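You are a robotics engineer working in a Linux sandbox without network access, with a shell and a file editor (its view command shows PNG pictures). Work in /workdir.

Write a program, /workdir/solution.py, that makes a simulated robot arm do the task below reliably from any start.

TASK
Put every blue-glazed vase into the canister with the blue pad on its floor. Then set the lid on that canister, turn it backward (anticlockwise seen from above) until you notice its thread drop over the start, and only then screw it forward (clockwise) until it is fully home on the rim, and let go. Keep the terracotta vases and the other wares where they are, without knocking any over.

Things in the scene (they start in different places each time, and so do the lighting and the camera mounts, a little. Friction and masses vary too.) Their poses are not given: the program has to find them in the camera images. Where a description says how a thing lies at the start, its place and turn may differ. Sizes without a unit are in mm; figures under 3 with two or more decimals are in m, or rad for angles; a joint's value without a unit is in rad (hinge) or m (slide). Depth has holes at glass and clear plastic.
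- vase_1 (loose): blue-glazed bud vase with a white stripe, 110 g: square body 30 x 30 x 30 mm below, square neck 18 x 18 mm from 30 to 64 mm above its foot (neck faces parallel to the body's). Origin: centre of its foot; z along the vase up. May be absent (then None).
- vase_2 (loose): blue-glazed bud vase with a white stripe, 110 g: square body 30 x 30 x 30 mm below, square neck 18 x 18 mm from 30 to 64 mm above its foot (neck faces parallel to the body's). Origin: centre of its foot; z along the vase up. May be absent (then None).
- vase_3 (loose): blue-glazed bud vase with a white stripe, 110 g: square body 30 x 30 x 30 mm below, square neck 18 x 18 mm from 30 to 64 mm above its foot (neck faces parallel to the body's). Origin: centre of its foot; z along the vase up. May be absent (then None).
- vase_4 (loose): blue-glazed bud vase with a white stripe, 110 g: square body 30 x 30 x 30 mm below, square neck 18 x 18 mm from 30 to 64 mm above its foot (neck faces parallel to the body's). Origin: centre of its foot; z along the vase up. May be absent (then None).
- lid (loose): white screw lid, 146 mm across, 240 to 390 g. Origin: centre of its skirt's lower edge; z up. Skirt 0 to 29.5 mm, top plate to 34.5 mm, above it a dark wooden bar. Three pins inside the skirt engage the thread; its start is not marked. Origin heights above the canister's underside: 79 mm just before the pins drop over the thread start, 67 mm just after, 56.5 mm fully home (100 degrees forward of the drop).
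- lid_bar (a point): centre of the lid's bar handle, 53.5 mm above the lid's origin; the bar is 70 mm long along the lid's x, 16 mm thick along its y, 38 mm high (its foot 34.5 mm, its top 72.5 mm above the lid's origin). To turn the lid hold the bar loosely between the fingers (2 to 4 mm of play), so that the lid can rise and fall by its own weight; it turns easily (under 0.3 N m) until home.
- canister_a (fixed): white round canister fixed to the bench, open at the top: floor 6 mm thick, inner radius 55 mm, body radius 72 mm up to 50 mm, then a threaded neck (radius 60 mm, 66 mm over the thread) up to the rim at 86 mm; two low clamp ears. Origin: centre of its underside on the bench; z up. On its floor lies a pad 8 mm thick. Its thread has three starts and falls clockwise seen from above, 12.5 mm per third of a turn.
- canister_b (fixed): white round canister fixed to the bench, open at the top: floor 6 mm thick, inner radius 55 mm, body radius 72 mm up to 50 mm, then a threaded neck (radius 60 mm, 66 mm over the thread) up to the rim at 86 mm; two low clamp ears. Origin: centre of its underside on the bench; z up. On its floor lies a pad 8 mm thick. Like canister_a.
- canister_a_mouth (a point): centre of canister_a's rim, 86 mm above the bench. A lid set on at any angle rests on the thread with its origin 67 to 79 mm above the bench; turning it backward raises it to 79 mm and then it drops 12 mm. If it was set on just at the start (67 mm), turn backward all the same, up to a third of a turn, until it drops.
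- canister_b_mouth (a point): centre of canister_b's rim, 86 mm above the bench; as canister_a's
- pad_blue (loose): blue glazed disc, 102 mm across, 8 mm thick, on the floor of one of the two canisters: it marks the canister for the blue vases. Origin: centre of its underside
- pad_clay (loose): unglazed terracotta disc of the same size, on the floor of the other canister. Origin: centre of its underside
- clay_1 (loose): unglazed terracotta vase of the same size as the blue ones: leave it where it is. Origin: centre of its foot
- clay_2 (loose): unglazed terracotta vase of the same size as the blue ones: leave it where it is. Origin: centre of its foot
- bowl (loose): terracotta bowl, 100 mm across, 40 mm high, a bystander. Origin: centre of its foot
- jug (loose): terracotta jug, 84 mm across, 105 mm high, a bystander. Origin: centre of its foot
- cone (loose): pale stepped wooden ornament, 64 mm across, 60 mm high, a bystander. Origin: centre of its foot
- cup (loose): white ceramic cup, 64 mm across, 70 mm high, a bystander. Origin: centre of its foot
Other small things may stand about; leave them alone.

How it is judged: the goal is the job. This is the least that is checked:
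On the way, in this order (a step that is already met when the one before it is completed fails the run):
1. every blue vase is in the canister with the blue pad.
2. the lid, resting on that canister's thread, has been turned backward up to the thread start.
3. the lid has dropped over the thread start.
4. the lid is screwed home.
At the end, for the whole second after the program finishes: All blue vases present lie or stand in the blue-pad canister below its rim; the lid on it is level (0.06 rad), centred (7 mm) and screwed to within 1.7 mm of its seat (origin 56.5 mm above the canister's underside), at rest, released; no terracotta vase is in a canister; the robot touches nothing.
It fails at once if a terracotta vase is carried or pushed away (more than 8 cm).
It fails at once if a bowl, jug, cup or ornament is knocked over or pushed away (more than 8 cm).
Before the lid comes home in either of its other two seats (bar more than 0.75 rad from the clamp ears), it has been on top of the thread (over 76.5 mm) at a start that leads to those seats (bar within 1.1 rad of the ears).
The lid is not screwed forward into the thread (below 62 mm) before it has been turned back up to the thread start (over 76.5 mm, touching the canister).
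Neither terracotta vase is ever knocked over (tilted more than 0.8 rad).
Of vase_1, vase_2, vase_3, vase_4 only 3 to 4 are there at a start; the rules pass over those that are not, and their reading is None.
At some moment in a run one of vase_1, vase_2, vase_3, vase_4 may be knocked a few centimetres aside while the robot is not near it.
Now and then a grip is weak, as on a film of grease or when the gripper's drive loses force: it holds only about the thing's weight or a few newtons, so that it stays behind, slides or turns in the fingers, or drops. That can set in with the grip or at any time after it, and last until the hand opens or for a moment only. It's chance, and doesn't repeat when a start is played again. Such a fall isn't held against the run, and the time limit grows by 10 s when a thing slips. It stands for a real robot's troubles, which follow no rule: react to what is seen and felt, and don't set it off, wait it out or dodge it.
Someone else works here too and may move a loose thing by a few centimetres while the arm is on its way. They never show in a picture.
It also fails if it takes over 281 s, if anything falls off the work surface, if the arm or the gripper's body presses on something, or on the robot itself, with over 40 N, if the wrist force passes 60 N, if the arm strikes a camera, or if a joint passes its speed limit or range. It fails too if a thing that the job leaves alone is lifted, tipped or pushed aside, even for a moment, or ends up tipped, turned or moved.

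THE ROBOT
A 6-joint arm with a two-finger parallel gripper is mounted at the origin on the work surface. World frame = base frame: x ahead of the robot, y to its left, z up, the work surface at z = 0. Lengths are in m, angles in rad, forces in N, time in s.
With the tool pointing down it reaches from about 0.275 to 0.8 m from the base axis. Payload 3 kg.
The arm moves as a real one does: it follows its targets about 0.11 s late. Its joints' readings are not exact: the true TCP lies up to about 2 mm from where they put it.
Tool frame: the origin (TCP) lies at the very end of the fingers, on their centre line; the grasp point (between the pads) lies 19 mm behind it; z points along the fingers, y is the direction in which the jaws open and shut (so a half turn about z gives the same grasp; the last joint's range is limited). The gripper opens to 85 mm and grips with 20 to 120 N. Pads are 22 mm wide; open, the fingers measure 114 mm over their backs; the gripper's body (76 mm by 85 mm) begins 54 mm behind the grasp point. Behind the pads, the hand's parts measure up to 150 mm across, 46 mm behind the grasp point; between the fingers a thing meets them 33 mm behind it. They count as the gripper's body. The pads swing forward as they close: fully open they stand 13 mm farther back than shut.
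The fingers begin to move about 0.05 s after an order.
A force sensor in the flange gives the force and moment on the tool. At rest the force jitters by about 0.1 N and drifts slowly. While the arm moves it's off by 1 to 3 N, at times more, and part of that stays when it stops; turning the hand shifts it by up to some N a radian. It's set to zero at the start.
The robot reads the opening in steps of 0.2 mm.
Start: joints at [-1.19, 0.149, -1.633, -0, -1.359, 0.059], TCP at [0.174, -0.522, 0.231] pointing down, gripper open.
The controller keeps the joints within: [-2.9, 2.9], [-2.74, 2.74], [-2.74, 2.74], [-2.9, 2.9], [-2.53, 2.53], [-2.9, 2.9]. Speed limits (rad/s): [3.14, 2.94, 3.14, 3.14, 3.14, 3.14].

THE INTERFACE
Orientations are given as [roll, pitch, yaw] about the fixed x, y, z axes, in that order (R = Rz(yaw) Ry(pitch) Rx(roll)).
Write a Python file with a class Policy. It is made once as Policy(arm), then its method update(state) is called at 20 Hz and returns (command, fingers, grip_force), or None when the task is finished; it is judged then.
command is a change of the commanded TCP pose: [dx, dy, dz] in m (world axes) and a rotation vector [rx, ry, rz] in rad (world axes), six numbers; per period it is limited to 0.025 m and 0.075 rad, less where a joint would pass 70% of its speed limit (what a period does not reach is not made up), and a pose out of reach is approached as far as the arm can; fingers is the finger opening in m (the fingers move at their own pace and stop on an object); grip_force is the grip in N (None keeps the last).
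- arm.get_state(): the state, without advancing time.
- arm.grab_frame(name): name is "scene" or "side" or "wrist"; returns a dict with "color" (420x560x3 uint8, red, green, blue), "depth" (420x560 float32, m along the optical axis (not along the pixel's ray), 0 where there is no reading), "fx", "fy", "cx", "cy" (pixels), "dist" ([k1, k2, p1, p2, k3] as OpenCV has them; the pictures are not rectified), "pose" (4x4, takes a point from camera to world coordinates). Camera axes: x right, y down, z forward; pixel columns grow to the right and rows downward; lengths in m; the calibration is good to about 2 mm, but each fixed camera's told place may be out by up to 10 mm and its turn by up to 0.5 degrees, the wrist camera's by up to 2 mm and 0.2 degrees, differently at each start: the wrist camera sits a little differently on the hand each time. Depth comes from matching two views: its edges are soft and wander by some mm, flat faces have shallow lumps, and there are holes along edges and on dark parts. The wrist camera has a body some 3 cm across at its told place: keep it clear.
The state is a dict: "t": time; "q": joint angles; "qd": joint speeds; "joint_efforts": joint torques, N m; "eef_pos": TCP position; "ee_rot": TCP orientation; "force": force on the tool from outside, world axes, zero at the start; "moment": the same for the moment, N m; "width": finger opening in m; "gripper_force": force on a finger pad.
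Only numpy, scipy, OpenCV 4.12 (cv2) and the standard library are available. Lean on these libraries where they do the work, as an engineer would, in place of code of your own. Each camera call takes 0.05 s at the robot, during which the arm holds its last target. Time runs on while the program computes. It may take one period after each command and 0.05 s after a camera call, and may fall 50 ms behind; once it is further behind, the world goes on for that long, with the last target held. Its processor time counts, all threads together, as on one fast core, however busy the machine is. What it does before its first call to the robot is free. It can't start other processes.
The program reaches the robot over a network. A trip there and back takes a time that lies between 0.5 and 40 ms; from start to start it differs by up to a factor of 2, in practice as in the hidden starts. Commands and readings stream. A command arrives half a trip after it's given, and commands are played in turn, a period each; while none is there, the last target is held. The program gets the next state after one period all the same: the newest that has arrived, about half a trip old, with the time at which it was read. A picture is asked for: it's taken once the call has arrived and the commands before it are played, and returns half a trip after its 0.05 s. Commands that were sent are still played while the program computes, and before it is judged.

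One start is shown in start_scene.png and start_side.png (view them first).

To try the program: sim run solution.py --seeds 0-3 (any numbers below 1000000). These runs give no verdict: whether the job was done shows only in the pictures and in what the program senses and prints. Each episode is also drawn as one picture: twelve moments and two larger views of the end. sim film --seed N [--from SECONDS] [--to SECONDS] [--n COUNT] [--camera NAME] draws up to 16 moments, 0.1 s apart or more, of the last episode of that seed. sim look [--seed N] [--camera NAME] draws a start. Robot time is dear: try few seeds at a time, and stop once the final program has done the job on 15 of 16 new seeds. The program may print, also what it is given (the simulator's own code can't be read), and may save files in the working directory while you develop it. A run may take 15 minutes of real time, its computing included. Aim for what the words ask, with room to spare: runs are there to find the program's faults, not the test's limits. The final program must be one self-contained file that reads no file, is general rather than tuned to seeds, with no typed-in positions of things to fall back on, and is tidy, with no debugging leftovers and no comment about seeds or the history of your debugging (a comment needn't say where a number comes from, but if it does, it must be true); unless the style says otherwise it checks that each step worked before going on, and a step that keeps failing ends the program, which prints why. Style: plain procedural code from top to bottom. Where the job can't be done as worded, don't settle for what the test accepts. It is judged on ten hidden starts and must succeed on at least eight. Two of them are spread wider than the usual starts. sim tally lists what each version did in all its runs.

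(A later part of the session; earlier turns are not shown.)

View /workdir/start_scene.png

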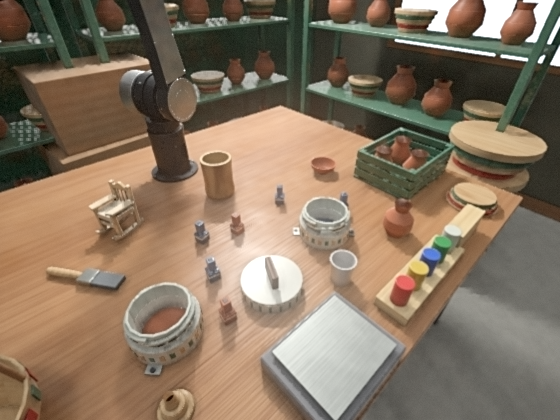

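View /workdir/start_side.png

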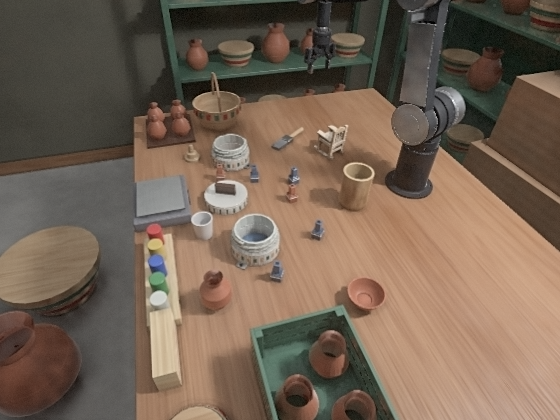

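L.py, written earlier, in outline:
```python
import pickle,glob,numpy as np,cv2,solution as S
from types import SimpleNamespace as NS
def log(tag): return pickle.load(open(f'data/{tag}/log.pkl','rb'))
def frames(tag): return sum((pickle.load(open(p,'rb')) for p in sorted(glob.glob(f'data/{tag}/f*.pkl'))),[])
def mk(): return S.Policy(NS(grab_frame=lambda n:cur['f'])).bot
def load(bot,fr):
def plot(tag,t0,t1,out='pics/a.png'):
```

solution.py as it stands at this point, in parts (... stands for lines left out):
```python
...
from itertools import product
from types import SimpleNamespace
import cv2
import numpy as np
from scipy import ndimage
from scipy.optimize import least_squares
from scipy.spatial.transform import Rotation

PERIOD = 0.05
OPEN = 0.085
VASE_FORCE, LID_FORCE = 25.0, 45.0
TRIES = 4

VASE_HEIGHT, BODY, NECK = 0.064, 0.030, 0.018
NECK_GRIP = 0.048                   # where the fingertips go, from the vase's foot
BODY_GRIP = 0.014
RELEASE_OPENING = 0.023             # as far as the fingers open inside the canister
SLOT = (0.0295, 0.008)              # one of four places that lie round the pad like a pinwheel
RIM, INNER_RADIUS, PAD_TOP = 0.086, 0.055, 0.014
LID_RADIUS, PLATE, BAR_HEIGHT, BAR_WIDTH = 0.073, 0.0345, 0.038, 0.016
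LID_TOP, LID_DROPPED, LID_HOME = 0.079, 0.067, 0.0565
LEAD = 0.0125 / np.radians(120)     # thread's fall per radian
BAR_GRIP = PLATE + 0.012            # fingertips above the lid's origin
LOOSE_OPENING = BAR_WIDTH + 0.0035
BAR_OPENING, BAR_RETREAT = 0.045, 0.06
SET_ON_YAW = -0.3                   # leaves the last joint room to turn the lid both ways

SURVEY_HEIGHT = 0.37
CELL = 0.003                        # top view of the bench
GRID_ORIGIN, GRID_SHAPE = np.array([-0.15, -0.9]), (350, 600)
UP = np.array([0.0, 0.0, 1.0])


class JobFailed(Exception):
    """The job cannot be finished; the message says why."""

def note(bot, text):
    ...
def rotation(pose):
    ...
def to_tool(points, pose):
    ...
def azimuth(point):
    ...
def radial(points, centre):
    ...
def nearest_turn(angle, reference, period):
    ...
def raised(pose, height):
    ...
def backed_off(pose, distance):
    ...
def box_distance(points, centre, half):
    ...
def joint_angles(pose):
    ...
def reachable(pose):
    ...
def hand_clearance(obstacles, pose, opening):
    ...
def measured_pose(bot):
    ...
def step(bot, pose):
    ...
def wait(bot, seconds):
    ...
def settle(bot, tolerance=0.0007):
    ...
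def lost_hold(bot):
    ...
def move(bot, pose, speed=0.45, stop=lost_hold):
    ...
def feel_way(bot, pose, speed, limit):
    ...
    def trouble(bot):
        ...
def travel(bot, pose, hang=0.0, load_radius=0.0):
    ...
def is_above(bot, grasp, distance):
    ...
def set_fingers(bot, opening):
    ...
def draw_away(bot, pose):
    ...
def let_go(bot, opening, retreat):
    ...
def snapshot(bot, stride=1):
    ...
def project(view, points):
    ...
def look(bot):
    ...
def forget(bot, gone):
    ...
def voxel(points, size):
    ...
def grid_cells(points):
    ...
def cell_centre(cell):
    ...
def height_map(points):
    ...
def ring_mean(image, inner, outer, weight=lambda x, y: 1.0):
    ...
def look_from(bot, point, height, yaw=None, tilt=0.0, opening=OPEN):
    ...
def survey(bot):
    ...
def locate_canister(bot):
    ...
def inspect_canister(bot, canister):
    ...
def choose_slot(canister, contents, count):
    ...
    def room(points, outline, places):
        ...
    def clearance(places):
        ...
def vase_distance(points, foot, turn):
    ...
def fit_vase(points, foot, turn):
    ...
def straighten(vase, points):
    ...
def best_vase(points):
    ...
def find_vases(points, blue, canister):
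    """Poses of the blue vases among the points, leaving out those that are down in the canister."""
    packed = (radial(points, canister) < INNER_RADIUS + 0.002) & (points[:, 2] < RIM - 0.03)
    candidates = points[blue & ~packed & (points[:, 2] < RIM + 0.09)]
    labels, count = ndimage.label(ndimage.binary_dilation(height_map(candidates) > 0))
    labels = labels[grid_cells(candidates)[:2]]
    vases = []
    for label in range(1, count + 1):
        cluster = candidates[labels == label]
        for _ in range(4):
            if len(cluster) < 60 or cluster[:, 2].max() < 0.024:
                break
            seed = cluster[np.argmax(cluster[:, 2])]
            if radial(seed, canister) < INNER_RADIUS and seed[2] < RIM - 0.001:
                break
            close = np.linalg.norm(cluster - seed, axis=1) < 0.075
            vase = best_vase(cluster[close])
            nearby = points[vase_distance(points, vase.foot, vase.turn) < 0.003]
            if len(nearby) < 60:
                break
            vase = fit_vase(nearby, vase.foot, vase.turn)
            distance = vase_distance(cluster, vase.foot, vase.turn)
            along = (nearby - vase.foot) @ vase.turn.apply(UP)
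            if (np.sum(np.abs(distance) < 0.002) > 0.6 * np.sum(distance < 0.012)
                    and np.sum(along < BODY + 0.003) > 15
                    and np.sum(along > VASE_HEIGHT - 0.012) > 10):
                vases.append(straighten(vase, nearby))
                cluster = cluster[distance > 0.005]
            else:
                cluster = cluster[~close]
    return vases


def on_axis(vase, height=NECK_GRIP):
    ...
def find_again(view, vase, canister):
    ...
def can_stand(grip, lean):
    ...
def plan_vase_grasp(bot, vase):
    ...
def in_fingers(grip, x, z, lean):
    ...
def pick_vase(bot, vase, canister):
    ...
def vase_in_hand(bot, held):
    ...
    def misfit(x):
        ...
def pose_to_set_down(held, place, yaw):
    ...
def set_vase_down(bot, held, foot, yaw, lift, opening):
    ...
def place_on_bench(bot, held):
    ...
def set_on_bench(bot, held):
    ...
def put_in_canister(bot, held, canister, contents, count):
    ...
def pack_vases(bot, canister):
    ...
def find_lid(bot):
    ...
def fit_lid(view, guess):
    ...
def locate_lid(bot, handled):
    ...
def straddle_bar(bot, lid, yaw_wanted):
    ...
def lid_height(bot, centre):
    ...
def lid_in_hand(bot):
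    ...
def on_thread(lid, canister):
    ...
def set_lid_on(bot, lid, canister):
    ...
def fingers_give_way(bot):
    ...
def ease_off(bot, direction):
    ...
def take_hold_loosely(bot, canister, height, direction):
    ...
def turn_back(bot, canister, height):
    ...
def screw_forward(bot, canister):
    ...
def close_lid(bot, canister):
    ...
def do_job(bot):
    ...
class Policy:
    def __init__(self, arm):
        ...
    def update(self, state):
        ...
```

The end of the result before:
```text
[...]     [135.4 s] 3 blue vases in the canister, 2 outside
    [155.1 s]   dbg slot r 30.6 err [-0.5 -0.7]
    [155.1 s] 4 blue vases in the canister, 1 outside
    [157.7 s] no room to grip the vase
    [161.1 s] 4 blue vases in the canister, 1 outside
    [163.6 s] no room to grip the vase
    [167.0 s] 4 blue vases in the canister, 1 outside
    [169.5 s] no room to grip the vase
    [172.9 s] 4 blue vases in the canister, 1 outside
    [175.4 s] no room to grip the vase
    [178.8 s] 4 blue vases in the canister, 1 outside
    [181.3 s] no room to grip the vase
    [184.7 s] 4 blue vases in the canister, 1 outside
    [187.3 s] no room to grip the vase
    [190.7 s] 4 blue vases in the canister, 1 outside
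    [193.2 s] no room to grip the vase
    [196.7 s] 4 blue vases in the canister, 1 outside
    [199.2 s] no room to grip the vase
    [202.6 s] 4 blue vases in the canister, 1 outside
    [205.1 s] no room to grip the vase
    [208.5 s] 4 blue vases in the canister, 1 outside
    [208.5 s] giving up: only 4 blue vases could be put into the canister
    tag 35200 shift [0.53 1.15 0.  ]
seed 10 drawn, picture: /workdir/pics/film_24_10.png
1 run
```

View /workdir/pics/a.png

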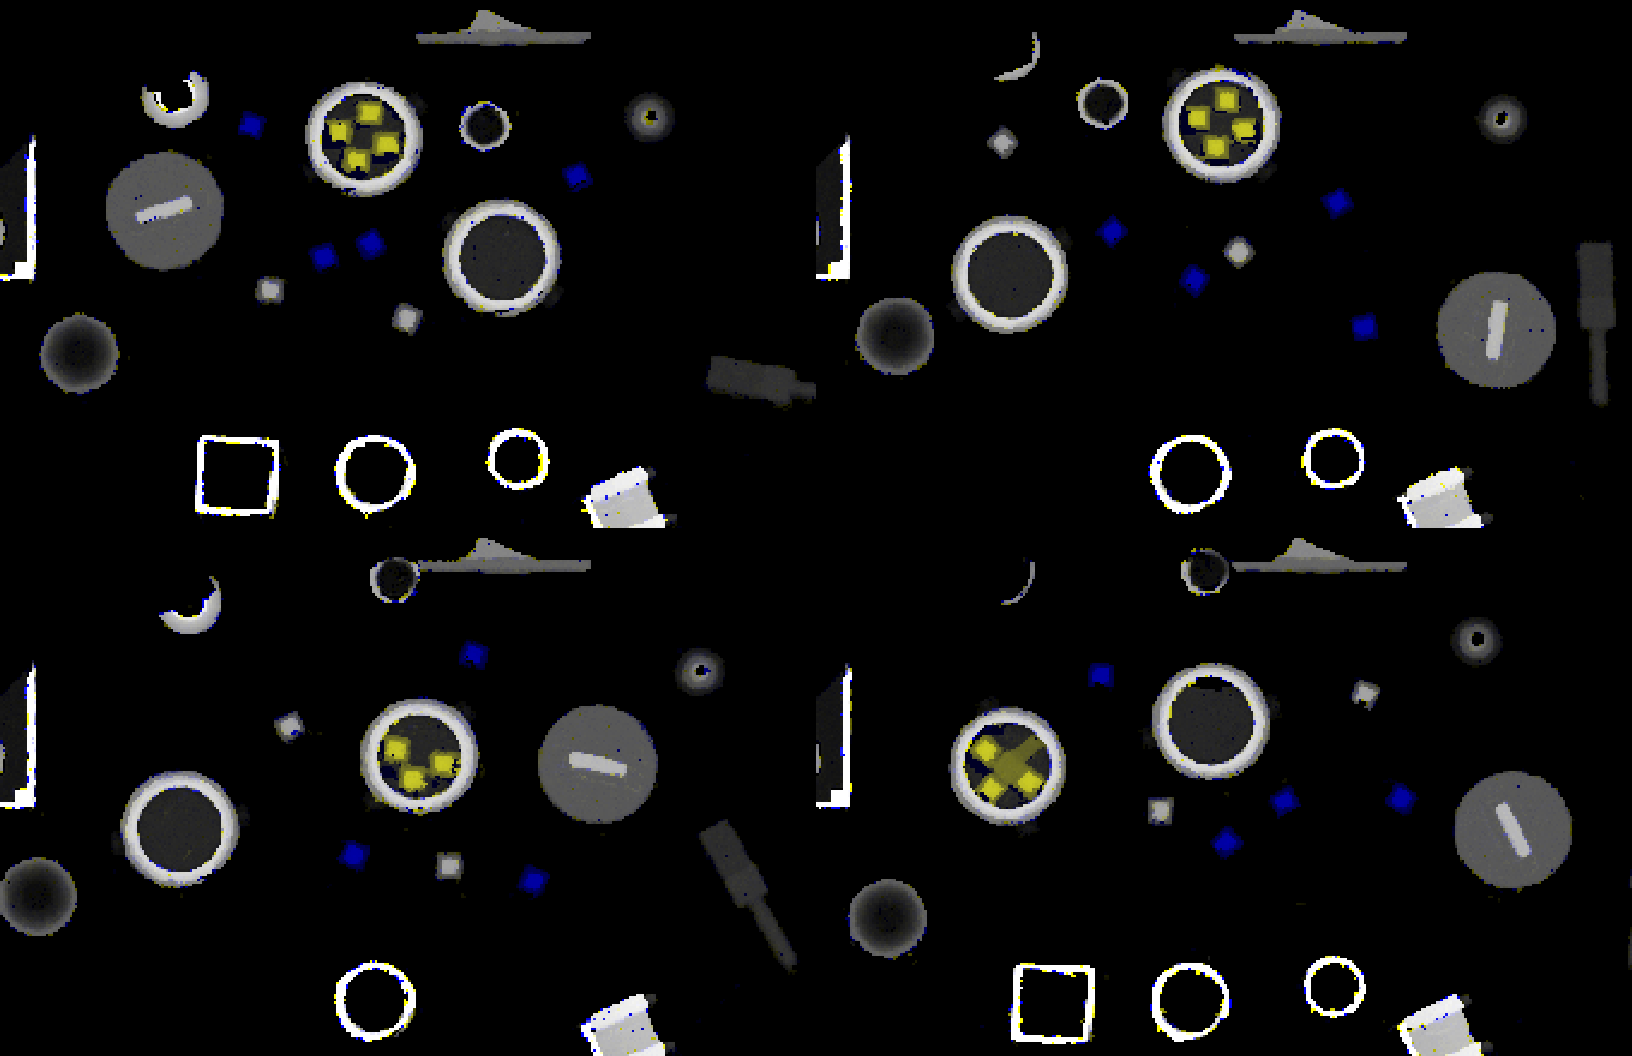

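```bash
cd /workdir; python3 -c "
from L import *
F=frames('35200');bot=mk()
for f in F:
    load(bot,f)
    if f[0]=='look':
        v=S.look(bot)
        if abs(f[3][4]+.28)<1e-6 and 60<f[2]['t']<162:
            print(f[2]['t'],[(x.foot,x.turn.apply(S.UP)) for x in S.find_vases(bot.points,bot.blue,f[3][:2]-S.Rotation.from_euler('z',f[3][3]).apply([-.028,.022,0])[:2])])
sheet([f for f in F if 155<f[2]['t']<162][:3]+[f for f in F if 64<f[2]['t']<80][:5],'pics/c.png')
"
```

View /workdir/pics/c.png

```text
63.7833 [(array([ 0.42, -0.04, -0.  ]), array([0., 0., 1.])), (array([ 0.44,  0.12, -0.  ]), array([0., 0., 1.])), (array([ 0.66,  0.28, -0.  ]), array([0., 0., 1.]))]
78.85 [(array([ 0.39, -0.17,  0.01]), array([-0.77,  0.39,  0.51])), (array([ 0.42, -0.04, -0.  ]), array([0., 0., 1.])), (array([ 0.66,  0.28, -0.  ]), array([0., 0., 1.])), (array([0.89, 0.2 , 0.02]), array([-0.09,  0.11,  0.99]))]
97.2417 [(array([ 0.4 , -0.18,  0.02]), array([ 0.34,  0.94, -0.01])), (array([ 0.66,  0.28, -0.  ]), array([0., 0., 1.])), (array([0.89, 0.2 , 0.02]), array([-0.09,  0.11,  0.99]))]
117.9083 [(array([ 0.66,  0.28, -0.  ]), array([0., 0., 1.])), (array([0.89, 0.2 , 0.02]), array([-0.09,  0.11,  0.99]))]
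135.3917 [(array([ 0.42, -0.15, -0.  ]), array([0., 0., 1.])), (array([ 0.66,  0.28, -0.  ]), array([0., 0., 1.])), (array([0.89, 0.2 , 0.02]), array([-0.09,  0.11,  0.99]))]
155.1333 [(array([ 0.42, -0.15, -0.  ]), array([0., 0., 1.])), (array([ 0.66,  0.28, -0.  ]), array([0., 0., 1.])), (array([0.89, 0.2 , 0.02]), array([-0.09,  0.11,  0.99]))]
161.1 [(array([ 0.42, -0.15, -0.  ]), array([0., 0., 1.])), (array([0.9 , 0.2 , 0.03]), array([-0.11, -0.13,  0.99]))]
```

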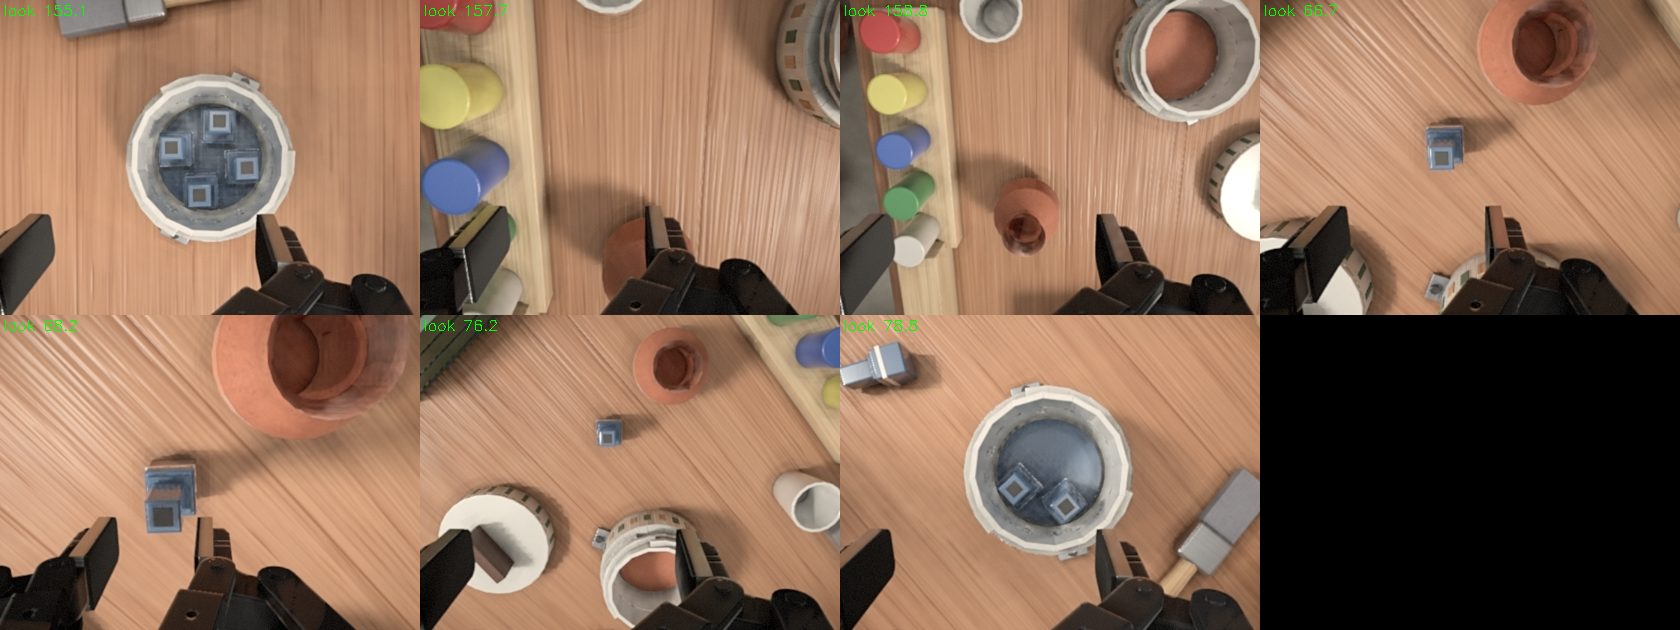

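```bash
cd /workdir; python3 - <<'E'
s=open('solution.py').read()
s=s.replace("(350, 600)","(420, 600)")
open('solution.py','w').write(s)
E
cat > sep.py <<'E'
from L import *
import inspect,os
R=[]
src=inspect.getsource(S.find_vases).replace('            if (np.sum(np.abs(distance)','            R.append((*vase.foot,vase.turn.apply(UP)[2],len(cluster),np.sum(np.abs(distance)<.002)/np.sum(distance<.012),np.mean(distance[close]<.005),np.sum(along<.033),np.sum(along>.052)))\n            if (np.sum(np.abs(distance)')
S.R=R;exec(src,S.__dict__)
for tag in ('35200','90626','72425','72718','75536'):
    F=frames(tag);bot=mk();R.clear()
    f=[f for f in F if abs(f[3][4]+.28)<1e-6][0];can=f[3][:2]-S.Rotation.from_euler('z',f[3][3]).apply([-.028,.022,0])[:2]
    for i,f in enumerate(F):
        load(bot,f)
        if f[0]=='look':
            v=S.look(bot)
            if i==10: S.find_vases(bot.points,bot.blue,can)
            if i>10 and f[2]['t']<165 and f[3][2]<.31: S.find_vases(v.points,v.blue,can)
    A=np.array(R);k=(A[:,5]>.6)&(A[:,7]>15)&(A[:,8]>10);far=A[:,0]>.83
    print(tag,len(A),'accepted',k.sum(),'ratio pct',np.percentile(A[k&~far,5],[0,5,25,50]),'share',np.percentile(A[k&~far,6],[0,5,25,50]))
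    print(A[far]);print(' odd\n',A[k&~far&((A[:,5]<.7)|(A[:,6]<.9)|(abs(A[:,2]-.007)>.014))])
E
python3 sep.py
```

```text
35200 35 accepted 29 ratio pct [0.82 0.83 0.92 0.94] share [1. 1. 1. 1.]
[[   0.89    0.2     0.03    0.99 2254.      0.69    0.92  902.   1040.  ]
 [   0.9     0.21    0.07   -0.01  180.      0.76    1.   1900.      0.  ]
 [   0.91    0.19    0.07    0.01 6124.      0.83    0.9  5174.      0.  ]
 [   0.91    0.2     0.07   -0.01 2303.      0.83    0.91 2215.      0.  ]
 [   0.9     0.21    0.07   -0.01 5575.      0.82    0.9  4905.     84.  ]
 [   0.89    0.2     0.      1.    560.      0.99    0.99 1087.    554.  ]
 [   0.91    0.19    0.07   -0.01 2294.      0.86    0.91 2214.      0.  ]]
 odd
 []
90626 21 accepted 20 ratio pct [0.81 0.87 0.93 0.95] share [0.99 1.   1.   1.  ]
[]
 odd
 [[  0.5    0.1    0.04  -0.55 653.     0.88   0.99 364.    22.  ]]
72425 17 accepted 14 ratio pct [0.86 0.87 0.9  0.95] share [1. 1. 1. 1.]
[]
 odd
 []
72718 33 accepted 31 ratio pct [0.82 0.85 0.95 0.96] share [0.97 1.   1.   1.  ]
[]
 odd
 []
75536 54 accepted 48 ratio pct [0.72 0.84 0.94 0.96] share [1. 1. 1. 1.]
[[  0.89   0.19   0.     1.   116.     0.99   1.   328.   254.  ]]
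 odd
 [[   0.45   -0.14   -0.01    0.64 1367.      0.95    1.    588.    502.  ]
 [   0.6    -0.23    0.02    0.08  298.      0.99    1.     44.     86.  ]]
```

```bash
cd /workdir; python3 - <<'E'
s=open('solution.py').read()
def rep(a,b):
    global s
    assert s.count(a)==1,a
    s=s.replace(a,b)
rep('''    """Poses of the blue vases among the points, leaving out those that are down in the canister."""
''','''    """Poses of the blue vases within reach, leaving out those that are down in the canister."""
''')
rep('''    candidates = points[blue & ~packed & (points[:, 2] < RIM + 0.09)]
''','''    in_reach = (radial(points, (0, 0)) < REACH + BODY) & (points[:, 2] < RIM + 0.09)
    candidates = points[blue & in_reach & ~packed]
''')
rep("> 0.6 * np.sum(distance < 0.012)","> 0.68 * np.sum(distance < 0.012)")
rep("OPEN = 0.085\n","REACH = 0.8\nOPEN = 0.085\n")
open('solution.py','w').write(s)
E
sim run solution.py --seeds 100-103
```

```text
seed 100: ran (143.82 s, 2.36 s of it while the program computed)
  peaks (forces smoothed over 0.04 s; joint_speed as a share of its limit): {'wrist_N': 9.78, 'joint_speed': 0.51}; upsets: ['vase_4 knocked at 8.1 s']
  printed:
    [ 18.4 s] 0 blue vases in the canister, 4 outside
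    [ 35.0 s] 1 blue vases in the canister, 3 outside
    [ 50.6 s] 2 blue vases in the canister, 2 outside
    [ 68.6 s] 3 blue vases in the canister, 1 outside
    [ 84.5 s] 4 blue vases in the canister, 0 outside
    [ 98.4 s] 4 blue vases in the canister, 0 outside
    [100.2 s] the lid is 394.0 mm from the canister's axis, -0.0 mm high
    [113.2 s] the lid is 0.2 mm from the canister's axis, 77.9 mm high
    [127.2 s] the lid dropped from 79.0 to 67.9 mm after 145 degrees backward
    [140.3 s] the lid stops at 56.0 mm under 0.68 N m
    [142.5 s] the lid is 3.9 mm from the canister's axis, 56.3 mm high
    [142.5 s] done: the vases are packed and the lid is home
seed 101: ran (165.25 s, 3.51 s of it while the program computed)
  peaks (forces smoothed over 0.04 s; joint_speed as a share of its limit): {'wrist_N': 10.3, 'joint_speed': 0.51}; upsets: ['vase_1 knocked at 30.4 s']
  printed:
    [ 19.0 s] 0 blue vases in the canister, 4 outside
    [ 35.2 s] 1 blue vases in the canister, 3 outside
    [ 51.4 s] 2 blue vases in the canister, 2 outside
    [ 58.3 s] the vase stayed behind
    [ 62.8 s] 2 blue vases in the canister, 2 outside
    [ 69.7 s] the vase stayed behind
    [ 74.2 s] 2 blue vases in the canister, 2 outside
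    [ 91.8 s] 3 blue vases in the canister, 1 outside
    [108.9 s] 4 blue vases in the canister, 0 outside
    [123.2 s] 4 blue vases in the canister, 0 outside
    [124.8 s] the lid is 348.4 mm from the canister's axis, 0.1 mm high
    [138.5 s] the lid is 0.2 mm from the canister's axis, 68.9 mm high
    [148.4 s] the lid dropped from 79.8 to 67.9 mm after 117 degrees backward
    [161.7 s] the lid stops at 56.9 mm under 0.66 N m
    [163.9 s] the lid is 0.9 mm from the canister's axis, 56.8 mm high
    [163.9 s] done: the vases are packed and the lid is home
seed 102: ran (155.59 s, 2.93 s of it while the program computed)
  peaks (forces smoothed over 0.04 s; joint_speed as a share of its limit): {'wrist_N': 11.73, 'joint_speed': 0.44}; upsets: ['vase_3 knocked at 10.8 s', 'vase_1 was moved 26 mm at 22.3 s']
  printed:
    [ 18.1 s] 0 blue vases in the canister, 4 outside
    [ 34.6 s] 1 blue vases in the canister, 3 outside
    [ 50.6 s] 2 blue vases in the canister, 2 outside
    [ 57.4 s] the vase stayed behind
    [ 61.7 s] 2 blue vases in the canister, 2 outside
    [ 77.8 s] 3 blue vases in the canister, 1 outside
    [ 94.0 s] 4 blue vases in the canister, 0 outside
    [109.3 s] 4 blue vases in the canister, 0 outside
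    [110.9 s] the lid is 326.8 mm from the canister's axis, -0.1 mm high
    [124.2 s] the lid is 0.4 mm from the canister's axis, 77.0 mm high
    [138.6 s] the lid dropped from 79.1 to 71.5 mm after 154 degrees backward
    [152.0 s] the lid stops at 56.3 mm under 0.66 N m
    [154.2 s] the lid is 0.2 mm from the canister's axis, 56.5 mm high
    [154.2 s] done: the vases are packed and the lid is home
seed 103: ran (137.57 s, 2.45 s of it while the program computed)
  peaks (forces smoothed over 0.04 s; joint_speed as a share of its limit): {'wrist_N': 11.29, 'joint_speed': 0.49}; upsets: ['vase_2 was moved 18 mm at 18.9 s', 'vase_3 knocked at 23.4 s']
  printed:
    [ 18.0 s] 0 blue vases in the canister, 3 outside
    [ 35.6 s] 1 blue vases in the canister, 1 outside
    [ 51.2 s] 2 blue vases in the canister, 0 outside
    [ 66.0 s] 2 blue vases in the canister, 1 outside
    [ 82.3 s] 3 blue vases in the canister, 0 outside
    [ 95.9 s] 3 blue vases in the canister, 0 outside
    [ 97.2 s] the lid is 190.1 mm from the canister's axis, -0.1 mm high
    [111.6 s] the lid is 0.9 mm from the canister's axis, 68.6 mm high
    [121.0 s] the lid dropped from 79.1 to 70.8 mm after 115 degrees backward
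    [134.0 s] the lid stops at 56.3 mm under 0.56 N m
    [136.2 s] the lid is 0.2 mm from the canister's axis, 56.4 mm high
    [136.2 s] done: the vases are packed and the lid is home
seed 100 drawn, picture: /workdir/pics/film_28_100.png
seed 101 drawn, picture: /workdir/pics/film_28_101.png
seed 102 drawn, picture: /workdir/pics/film_28_102.png
seed 103 drawn, picture: /workdir/pics/film_28_103.png
4 run
```

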